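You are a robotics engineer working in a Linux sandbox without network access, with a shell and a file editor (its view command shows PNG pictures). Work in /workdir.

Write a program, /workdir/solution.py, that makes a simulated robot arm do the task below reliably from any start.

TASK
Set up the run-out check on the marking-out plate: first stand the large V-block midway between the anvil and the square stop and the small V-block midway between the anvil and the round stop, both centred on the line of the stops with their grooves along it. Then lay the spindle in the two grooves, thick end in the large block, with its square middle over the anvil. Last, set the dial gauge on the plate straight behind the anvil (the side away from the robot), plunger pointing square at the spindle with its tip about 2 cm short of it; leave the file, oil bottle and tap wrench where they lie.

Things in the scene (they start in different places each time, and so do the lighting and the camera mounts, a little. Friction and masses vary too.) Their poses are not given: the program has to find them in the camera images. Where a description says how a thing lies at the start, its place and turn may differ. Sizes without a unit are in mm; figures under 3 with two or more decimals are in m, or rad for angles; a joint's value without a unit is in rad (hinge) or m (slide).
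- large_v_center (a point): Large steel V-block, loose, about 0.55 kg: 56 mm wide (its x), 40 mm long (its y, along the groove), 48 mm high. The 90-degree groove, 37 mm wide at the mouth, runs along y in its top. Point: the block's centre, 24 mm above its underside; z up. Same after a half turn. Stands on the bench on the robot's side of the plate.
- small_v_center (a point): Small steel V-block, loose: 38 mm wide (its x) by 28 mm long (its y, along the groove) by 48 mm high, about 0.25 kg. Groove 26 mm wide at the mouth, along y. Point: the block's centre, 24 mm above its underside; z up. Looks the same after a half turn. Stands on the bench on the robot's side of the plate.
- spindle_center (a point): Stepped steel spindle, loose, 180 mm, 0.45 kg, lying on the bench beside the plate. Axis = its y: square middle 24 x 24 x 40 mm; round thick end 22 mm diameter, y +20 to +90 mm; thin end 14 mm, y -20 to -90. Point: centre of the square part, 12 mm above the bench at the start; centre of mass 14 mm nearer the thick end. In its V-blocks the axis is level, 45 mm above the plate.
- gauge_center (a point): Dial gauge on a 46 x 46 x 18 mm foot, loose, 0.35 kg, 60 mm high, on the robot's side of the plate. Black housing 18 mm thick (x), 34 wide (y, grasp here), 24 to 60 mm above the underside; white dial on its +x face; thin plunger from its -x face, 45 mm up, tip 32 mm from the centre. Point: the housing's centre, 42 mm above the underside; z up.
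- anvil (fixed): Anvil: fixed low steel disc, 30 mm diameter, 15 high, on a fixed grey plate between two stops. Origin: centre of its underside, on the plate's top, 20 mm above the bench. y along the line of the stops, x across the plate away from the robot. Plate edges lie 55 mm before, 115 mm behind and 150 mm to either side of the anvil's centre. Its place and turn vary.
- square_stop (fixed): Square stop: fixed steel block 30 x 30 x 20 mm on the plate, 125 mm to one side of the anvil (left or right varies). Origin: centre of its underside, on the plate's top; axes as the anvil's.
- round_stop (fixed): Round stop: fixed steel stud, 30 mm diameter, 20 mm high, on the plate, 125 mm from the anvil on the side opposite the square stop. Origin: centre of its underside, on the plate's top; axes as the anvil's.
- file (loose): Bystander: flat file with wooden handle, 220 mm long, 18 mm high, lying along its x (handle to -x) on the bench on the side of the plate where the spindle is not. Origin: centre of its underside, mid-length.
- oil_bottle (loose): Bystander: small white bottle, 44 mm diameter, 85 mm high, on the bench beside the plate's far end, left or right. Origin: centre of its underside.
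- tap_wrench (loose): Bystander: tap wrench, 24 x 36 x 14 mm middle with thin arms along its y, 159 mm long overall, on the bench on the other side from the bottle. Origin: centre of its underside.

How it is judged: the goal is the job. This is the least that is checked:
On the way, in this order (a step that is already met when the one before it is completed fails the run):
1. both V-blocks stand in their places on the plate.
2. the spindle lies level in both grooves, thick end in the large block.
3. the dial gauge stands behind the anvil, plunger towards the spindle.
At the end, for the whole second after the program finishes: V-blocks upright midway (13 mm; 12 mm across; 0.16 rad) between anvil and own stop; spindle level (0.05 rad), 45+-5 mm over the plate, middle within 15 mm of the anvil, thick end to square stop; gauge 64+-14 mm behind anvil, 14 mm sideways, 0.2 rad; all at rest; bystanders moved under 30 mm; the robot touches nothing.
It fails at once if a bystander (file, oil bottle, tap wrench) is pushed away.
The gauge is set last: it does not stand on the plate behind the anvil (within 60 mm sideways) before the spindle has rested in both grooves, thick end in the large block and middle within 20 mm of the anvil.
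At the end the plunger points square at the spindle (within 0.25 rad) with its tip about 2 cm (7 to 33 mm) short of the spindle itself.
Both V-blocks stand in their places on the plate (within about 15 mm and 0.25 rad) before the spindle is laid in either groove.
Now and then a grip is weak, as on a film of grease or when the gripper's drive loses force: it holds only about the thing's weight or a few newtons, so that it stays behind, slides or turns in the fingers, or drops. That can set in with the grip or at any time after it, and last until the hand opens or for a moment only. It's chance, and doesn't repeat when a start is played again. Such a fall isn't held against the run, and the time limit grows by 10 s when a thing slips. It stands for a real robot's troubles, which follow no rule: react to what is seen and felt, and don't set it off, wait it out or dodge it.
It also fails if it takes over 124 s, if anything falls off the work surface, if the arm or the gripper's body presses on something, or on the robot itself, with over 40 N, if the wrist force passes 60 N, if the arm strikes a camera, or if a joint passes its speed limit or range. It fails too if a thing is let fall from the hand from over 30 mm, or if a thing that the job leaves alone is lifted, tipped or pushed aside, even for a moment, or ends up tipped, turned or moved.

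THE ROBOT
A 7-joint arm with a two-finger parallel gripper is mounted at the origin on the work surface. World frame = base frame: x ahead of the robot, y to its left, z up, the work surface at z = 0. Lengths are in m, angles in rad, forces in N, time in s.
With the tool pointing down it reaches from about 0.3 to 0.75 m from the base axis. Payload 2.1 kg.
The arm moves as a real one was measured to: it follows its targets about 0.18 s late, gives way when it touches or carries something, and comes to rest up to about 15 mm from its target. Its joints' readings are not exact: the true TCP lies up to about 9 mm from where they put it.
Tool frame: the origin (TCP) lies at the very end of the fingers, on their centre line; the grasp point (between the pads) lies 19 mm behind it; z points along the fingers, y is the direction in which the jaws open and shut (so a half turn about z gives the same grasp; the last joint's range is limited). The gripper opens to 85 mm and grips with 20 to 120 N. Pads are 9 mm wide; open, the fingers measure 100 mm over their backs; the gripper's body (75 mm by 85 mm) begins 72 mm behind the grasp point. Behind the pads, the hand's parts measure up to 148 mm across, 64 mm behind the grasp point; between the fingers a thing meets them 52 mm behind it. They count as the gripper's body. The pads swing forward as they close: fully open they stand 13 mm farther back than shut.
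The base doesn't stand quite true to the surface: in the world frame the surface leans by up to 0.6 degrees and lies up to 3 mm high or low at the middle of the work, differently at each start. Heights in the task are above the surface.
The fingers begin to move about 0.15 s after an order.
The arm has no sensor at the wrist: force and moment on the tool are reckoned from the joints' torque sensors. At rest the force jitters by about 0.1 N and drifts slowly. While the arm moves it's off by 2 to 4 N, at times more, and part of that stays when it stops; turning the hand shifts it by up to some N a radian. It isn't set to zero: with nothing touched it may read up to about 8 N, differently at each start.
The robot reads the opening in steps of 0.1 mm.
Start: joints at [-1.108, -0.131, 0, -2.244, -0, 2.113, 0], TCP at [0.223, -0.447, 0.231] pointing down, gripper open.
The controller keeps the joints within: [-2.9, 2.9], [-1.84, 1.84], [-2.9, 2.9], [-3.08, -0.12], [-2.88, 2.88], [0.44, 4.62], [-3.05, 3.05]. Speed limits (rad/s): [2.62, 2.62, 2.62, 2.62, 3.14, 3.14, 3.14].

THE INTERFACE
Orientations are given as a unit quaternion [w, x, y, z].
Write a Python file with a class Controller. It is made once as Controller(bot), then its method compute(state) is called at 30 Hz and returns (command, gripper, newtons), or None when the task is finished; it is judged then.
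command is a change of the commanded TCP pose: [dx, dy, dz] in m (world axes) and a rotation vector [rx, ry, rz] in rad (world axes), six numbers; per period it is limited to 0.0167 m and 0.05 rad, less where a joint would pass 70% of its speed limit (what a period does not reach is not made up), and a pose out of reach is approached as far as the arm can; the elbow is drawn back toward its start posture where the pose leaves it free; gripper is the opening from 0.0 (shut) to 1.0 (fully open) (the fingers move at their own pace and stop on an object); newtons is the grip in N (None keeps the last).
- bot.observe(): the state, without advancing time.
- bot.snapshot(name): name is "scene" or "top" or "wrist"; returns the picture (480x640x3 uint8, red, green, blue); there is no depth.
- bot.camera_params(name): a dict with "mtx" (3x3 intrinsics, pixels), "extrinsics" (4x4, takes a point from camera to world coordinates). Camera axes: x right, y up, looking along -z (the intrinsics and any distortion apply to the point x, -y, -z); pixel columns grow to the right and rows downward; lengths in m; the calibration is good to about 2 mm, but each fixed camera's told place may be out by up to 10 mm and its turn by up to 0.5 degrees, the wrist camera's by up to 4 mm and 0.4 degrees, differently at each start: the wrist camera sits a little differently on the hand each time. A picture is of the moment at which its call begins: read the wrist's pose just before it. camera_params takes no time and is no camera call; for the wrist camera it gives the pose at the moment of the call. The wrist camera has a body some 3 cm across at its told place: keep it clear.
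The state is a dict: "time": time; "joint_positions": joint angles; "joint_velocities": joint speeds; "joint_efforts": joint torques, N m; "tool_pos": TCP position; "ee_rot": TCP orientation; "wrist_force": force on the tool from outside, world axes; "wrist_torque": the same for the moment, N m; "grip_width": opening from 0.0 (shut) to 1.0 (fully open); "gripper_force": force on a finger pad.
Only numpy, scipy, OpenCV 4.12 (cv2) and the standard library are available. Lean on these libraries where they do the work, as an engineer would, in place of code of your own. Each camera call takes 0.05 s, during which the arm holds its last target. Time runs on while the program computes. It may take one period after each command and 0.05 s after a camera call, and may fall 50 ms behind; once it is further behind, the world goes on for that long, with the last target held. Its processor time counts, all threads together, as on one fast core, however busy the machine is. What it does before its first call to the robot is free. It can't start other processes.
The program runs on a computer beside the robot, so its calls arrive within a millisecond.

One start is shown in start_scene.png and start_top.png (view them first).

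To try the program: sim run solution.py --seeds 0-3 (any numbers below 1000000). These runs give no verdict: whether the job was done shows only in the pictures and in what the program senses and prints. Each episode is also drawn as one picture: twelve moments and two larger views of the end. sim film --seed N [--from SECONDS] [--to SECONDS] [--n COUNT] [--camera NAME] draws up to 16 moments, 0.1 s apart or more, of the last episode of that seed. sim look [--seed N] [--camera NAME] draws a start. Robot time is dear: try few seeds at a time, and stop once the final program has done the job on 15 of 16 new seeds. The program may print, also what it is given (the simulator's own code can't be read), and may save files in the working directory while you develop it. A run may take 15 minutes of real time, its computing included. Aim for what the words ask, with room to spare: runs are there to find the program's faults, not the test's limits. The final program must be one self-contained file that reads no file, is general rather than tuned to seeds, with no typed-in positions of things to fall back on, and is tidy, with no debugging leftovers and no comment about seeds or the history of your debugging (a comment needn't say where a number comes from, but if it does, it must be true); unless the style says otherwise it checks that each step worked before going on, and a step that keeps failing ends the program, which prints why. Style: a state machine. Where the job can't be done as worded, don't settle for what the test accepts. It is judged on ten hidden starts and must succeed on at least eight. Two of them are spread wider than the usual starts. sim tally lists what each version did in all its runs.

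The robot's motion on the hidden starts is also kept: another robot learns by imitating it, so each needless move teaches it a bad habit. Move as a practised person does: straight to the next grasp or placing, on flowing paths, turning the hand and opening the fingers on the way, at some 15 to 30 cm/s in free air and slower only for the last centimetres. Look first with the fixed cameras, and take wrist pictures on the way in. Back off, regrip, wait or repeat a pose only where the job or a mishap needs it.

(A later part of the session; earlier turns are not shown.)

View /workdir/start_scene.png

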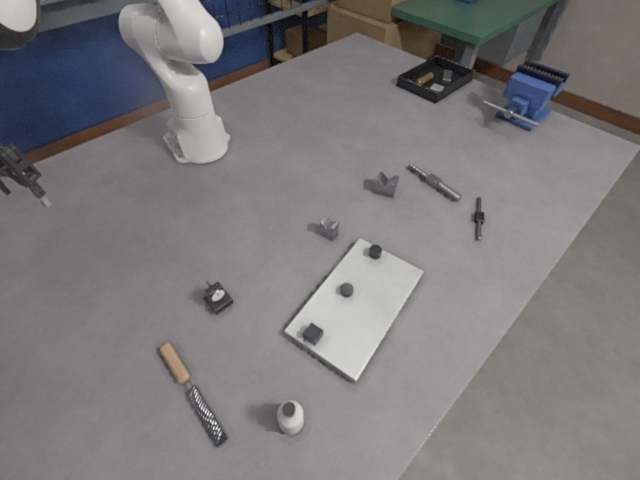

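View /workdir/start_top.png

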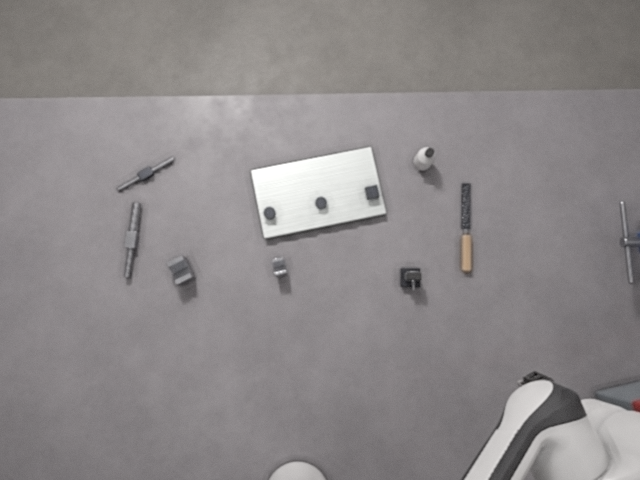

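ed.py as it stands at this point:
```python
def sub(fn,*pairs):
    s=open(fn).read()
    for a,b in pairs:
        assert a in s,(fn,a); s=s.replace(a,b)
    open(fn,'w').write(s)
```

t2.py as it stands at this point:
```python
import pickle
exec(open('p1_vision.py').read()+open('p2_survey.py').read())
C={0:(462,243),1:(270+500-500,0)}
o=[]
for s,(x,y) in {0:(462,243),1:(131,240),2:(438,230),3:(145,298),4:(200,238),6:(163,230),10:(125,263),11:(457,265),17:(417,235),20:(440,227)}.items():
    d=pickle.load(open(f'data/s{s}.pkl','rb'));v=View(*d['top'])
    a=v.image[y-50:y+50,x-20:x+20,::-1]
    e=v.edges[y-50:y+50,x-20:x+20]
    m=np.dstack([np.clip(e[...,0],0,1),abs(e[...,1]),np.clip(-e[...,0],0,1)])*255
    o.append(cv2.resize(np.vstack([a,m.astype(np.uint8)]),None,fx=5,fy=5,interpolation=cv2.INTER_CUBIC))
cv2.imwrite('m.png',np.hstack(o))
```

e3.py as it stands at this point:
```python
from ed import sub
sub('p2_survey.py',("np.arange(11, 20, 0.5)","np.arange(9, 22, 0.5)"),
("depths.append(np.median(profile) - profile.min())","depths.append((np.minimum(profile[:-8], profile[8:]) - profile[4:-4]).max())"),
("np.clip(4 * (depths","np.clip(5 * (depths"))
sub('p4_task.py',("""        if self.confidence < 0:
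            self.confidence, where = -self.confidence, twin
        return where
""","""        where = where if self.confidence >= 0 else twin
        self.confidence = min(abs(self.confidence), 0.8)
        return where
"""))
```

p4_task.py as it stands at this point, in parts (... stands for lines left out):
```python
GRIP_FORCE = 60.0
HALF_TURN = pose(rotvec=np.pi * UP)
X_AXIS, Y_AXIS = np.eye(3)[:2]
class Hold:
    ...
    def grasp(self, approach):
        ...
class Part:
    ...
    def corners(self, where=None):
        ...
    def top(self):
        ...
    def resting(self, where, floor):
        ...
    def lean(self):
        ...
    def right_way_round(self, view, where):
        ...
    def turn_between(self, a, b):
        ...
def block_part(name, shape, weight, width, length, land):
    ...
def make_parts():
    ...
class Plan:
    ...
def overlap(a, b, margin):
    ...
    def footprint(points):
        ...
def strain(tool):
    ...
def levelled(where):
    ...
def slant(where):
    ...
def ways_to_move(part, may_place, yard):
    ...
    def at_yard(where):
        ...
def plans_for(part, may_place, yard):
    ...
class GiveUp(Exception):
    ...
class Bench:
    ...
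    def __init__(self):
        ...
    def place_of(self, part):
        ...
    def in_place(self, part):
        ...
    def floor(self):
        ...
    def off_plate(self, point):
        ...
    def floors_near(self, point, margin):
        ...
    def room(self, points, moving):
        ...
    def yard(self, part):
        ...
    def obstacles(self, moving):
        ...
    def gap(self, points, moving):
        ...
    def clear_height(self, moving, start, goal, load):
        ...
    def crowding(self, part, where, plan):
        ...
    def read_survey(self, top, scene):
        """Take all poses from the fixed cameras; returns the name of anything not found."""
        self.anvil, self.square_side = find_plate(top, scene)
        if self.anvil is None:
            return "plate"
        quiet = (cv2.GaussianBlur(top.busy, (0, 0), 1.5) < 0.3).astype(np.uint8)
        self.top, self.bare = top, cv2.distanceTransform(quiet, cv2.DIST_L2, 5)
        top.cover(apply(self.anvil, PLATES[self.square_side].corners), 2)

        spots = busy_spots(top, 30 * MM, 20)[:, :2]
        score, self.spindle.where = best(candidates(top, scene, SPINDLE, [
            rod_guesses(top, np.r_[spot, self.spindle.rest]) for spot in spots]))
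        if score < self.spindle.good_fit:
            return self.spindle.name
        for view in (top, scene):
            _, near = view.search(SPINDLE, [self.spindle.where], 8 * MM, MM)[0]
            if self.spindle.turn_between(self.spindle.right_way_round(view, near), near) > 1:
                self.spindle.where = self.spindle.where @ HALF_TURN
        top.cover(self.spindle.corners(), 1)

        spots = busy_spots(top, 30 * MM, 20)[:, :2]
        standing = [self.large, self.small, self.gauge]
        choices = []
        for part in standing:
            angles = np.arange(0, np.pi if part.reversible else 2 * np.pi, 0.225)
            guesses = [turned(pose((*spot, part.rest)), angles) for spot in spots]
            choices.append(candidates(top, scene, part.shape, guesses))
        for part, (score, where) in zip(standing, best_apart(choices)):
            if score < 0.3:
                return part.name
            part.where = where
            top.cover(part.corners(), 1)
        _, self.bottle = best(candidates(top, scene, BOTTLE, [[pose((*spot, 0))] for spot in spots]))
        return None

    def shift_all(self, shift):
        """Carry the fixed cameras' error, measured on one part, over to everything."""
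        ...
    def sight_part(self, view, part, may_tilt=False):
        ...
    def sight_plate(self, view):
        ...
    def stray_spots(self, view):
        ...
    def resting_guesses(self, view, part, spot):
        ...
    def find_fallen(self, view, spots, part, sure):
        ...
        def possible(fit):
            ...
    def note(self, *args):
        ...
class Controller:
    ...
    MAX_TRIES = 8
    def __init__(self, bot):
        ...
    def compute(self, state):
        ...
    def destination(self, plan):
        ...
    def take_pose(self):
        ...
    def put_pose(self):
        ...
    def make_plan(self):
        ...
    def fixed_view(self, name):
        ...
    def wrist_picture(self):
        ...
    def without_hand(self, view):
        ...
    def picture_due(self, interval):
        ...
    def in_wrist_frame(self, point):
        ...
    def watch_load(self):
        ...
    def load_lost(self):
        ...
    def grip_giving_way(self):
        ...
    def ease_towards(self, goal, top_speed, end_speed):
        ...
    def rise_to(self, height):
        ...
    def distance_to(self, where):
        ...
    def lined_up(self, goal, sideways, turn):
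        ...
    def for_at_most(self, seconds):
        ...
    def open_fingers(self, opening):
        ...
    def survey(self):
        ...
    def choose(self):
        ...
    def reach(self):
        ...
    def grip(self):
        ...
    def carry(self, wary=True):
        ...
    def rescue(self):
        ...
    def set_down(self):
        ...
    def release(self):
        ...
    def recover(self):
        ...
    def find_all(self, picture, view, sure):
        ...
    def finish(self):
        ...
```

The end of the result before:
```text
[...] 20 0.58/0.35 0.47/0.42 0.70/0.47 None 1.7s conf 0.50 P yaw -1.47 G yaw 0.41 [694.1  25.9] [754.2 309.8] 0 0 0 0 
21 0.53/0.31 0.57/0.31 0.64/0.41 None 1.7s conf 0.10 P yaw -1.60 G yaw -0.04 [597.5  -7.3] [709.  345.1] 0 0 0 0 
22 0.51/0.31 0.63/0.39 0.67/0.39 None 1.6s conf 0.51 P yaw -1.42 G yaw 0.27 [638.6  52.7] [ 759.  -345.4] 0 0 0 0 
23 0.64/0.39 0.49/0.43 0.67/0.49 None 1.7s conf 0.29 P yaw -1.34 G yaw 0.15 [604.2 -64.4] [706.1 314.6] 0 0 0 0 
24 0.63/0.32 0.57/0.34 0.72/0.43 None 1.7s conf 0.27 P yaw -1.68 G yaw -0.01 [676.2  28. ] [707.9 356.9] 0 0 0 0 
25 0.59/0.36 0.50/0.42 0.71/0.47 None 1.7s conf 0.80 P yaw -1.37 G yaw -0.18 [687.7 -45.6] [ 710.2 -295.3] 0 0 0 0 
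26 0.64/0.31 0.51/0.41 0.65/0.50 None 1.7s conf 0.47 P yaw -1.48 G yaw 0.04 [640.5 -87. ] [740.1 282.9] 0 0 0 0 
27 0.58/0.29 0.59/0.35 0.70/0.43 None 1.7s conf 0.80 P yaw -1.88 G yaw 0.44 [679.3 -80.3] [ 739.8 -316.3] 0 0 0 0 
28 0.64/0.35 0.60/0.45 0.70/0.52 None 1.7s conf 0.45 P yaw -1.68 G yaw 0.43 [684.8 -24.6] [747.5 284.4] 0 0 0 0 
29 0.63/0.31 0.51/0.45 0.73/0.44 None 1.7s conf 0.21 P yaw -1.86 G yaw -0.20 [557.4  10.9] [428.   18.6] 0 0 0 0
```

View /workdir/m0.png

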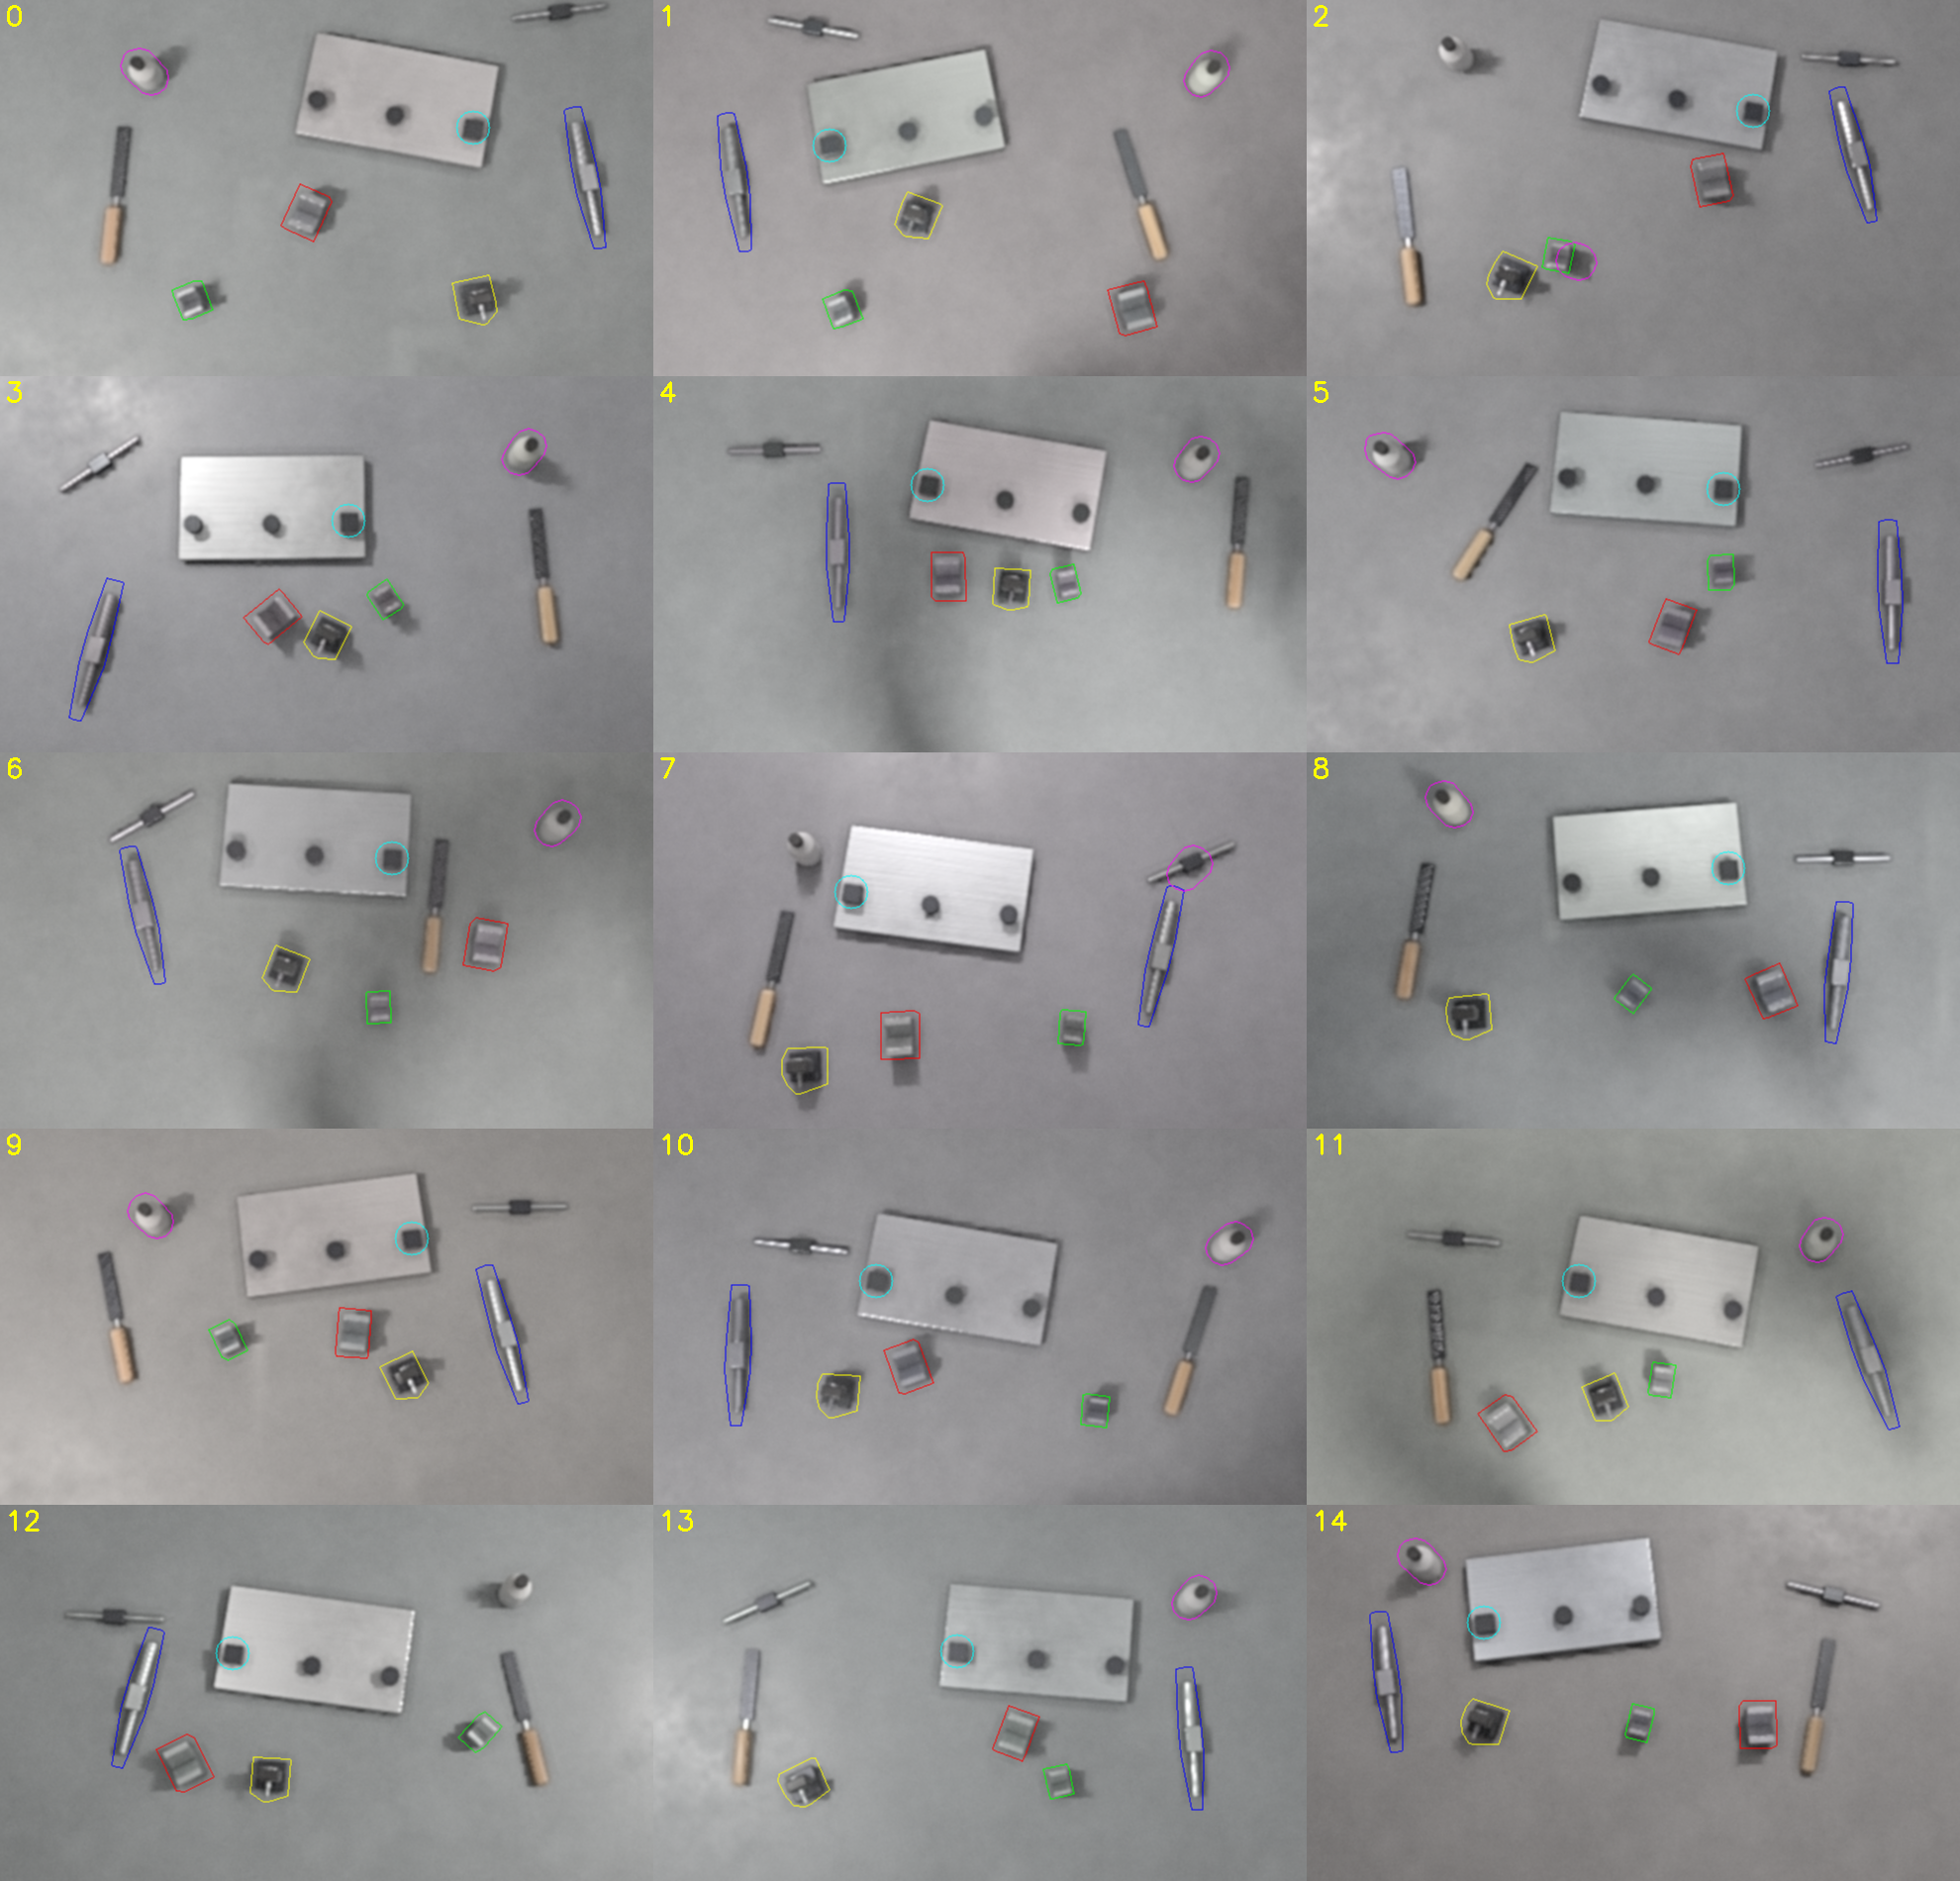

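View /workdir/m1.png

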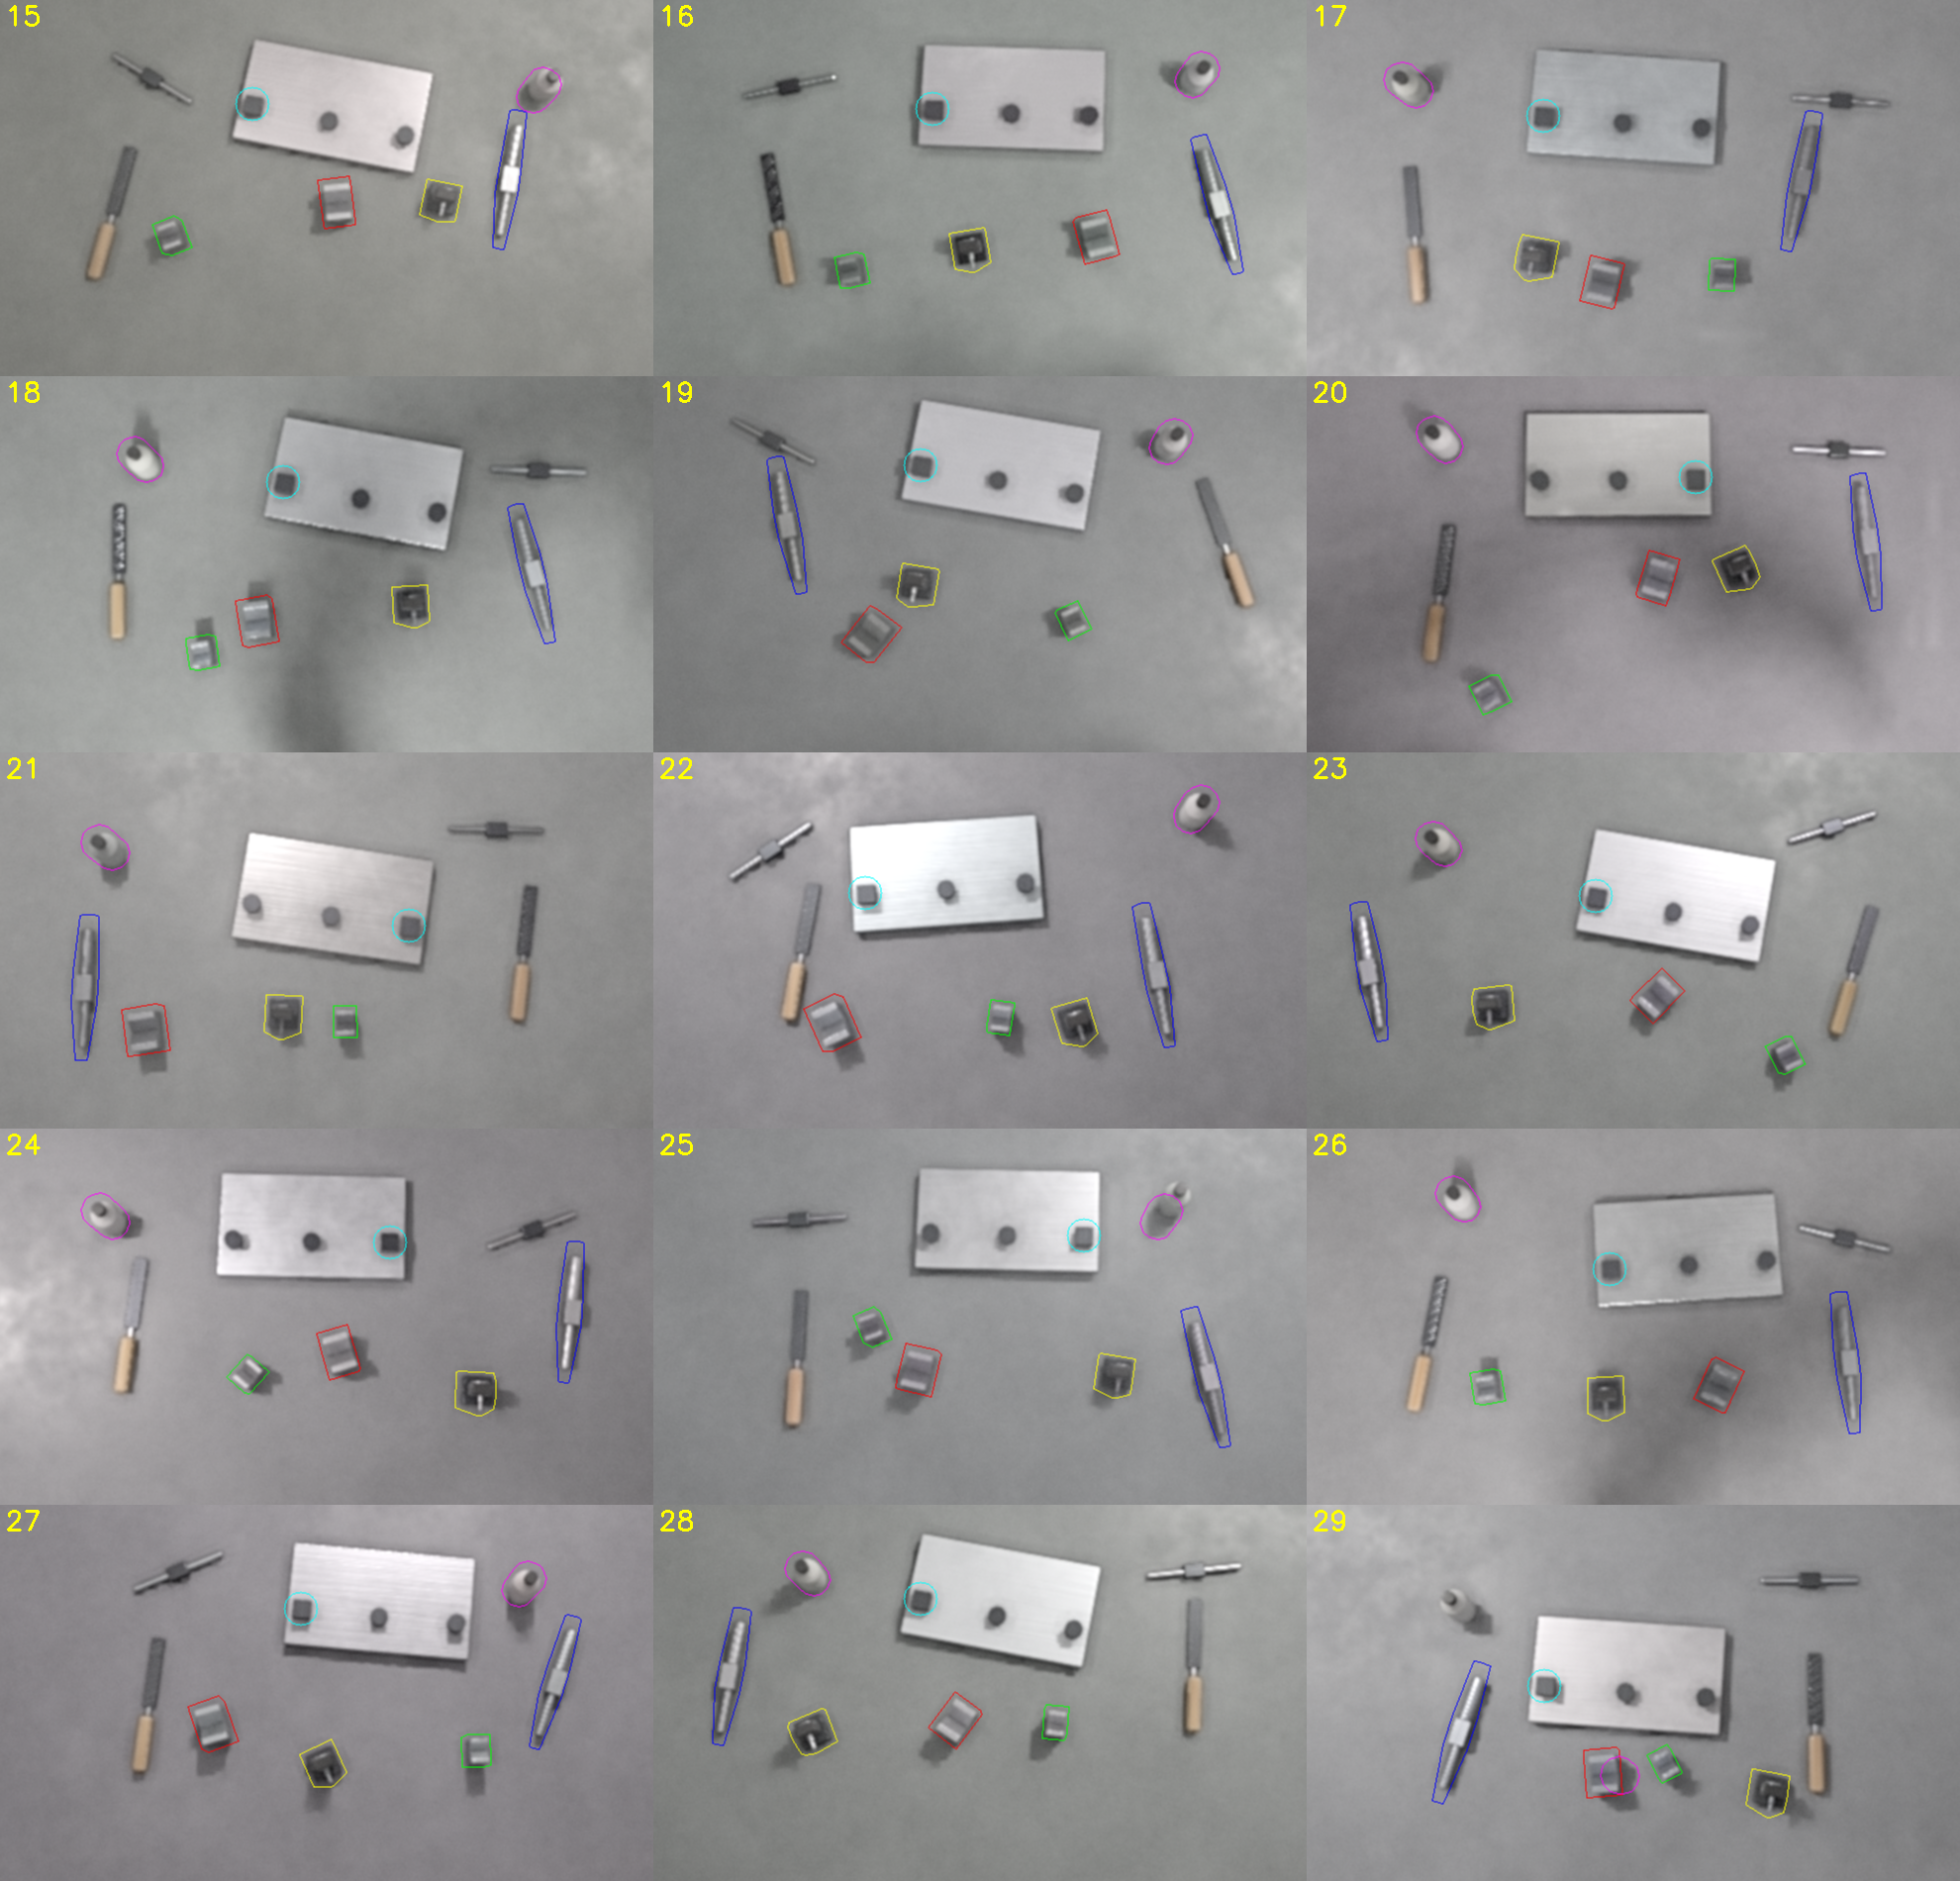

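```bash
cd /workdir; export OMP_NUM_THREADS=1; cat > t14.py <<'EOF'
import pickle,sys,time
exec(''.join(open(f).read() for f in('p1_vision.py','p2_survey.py','p3_arm.py','p4_task.py')))
np.set_printoptions(precision=1,suppress=True,linewidth=200)
o=[];_c=candidates
def candidates(t,s,sh,g):
    global last
    if sh is not BOTTLE and sh is not SPINDLE: g=g[:8]
    last=_c(t,s,sh,g);return last
for s in range(30):
    d=pickle.load(open(f'data/s{s}.pkl','rb'));B=Bench()
    top=View(*d['top']);sc=View(*d['scene']);r=B.read_survey(top,sc);top.free[:]=1
    print(s,r,'%.2f/%.2f'%(best(last)[0],max([0]+[q for q,v in last if norm((v-B.bottle)[:2,3])>.03])),apply(inv(B.anvil),B.bottle[:3,3])*1e3)
    for v,k in ((top,'top'),(sc,'scene')):
        c=v.project(B.bottle[:3,3]+.04*UP);im=cv2.resize(cv2.getRectSubPix(np.ascontiguousarray(d[k][0][...,::-1]),(48,48),tuple(c)),None,fx=4,fy=4)
        for q in v.samples(BOTTLE,B.bottle)[1]: cv2.circle(im,tuple(((q-c+24)*4).astype(int).tolist()),1,(0,0,255),-1)
        o.append(im)
cv2.imwrite('m.png',np.vstack([np.hstack(o[i:i+10]) for i in range(0,len(o),10)]))
EOF
cat > e4.py <<'EOF'
from ed import sub
sub('p4_task.py',("""            top.cover(part.corners(), 1)
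        _, self.bottle = best(candidates(top, scene, BOTTLE, [[pose((*spot, 0))] for spot in spots]))
""","""            top.cover(part.corners(), 1)

        guesses = [[pose((*spot[:2], 0))] for height in (30 * MM, 80 * MM)
                   for spot in busy_spots(top, height, 12)]
        _, self.bottle = best(candidates(top, scene, BOTTLE, guesses))
"""))
EOF
python3 e4.py; python3 t14.py
```

View /workdir/m.png

```text
0 None 0.77/0.31 [ -6.8 402.7 -20. ]
1 None 0.85/0.35 [  -6.2 -489.1  -20. ]
2 None 0.49/0.35 [-287.2  105.7  -20. ]
3 None 0.87/0.34 [ 109.6 -408.6  -20. ]
4 None 0.90/0.44 [ 117.4 -293.4  -20. ]
5 None 0.74/0.34 [ 13.9 407.4 -20. ]
6 None 0.93/0.41 [  73.2 -386.2  -20. ]
7 None 0.36/0.31 [ 109.3 -398.9  -20. ]
8 None 0.83/0.29 [140.6 308.9 -20. ]
9 None 0.75/0.37 [ 93.1 287.  -20. ]
10 None 0.87/0.37 [ 154.5 -420.5  -20. ]
11 None 0.93/0.34 [ 134.7 -246.3  -20. ]
12 None 0.36/0.33 [-289.3 -641.2  -20. ]
13 None 0.90/0.32 [ 118.2 -244.9  -20. ]
14 None 0.80/0.35 [111.8 213.1 -20. ]
15 None 0.60/0.26 [ 111.8 -322.2  -20. ]
16 None 0.87/0.34 [  71.8 -299.   -20. ]
17 None 0.75/0.47 [ 35.8 343.3 -20. ]
18 None 0.78/0.39 [ -6.3 360.3 -20. ]
19 None 0.89/0.30 [ 109.6 -263.7  -20. ]
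20 None 0.86/0.26 [ 66.1 283.4 -20. ]
21 None 0.77/0.35 [ 51.9 366.  -20. ]
22 None 0.87/0.34 [  98.9 -404.   -20. ]
23 None 0.83/0.47 [ 39.6 390.5 -20. ]
24 None 0.64/0.33 [ 33.  328.7 -20. ]
25 None 0.48/0.28 [  35.3 -249.2  -20. ]
26 None 0.81/0.32 [128.7 360.8 -20. ]
27 None 0.82/0.26 [  77.1 -231.1  -20. ]
28 None 0.82/0.37 [  7.  315.2 -20. ]
29 None 0.37/0.37 [ 90.3 232.3 -20. ]
```

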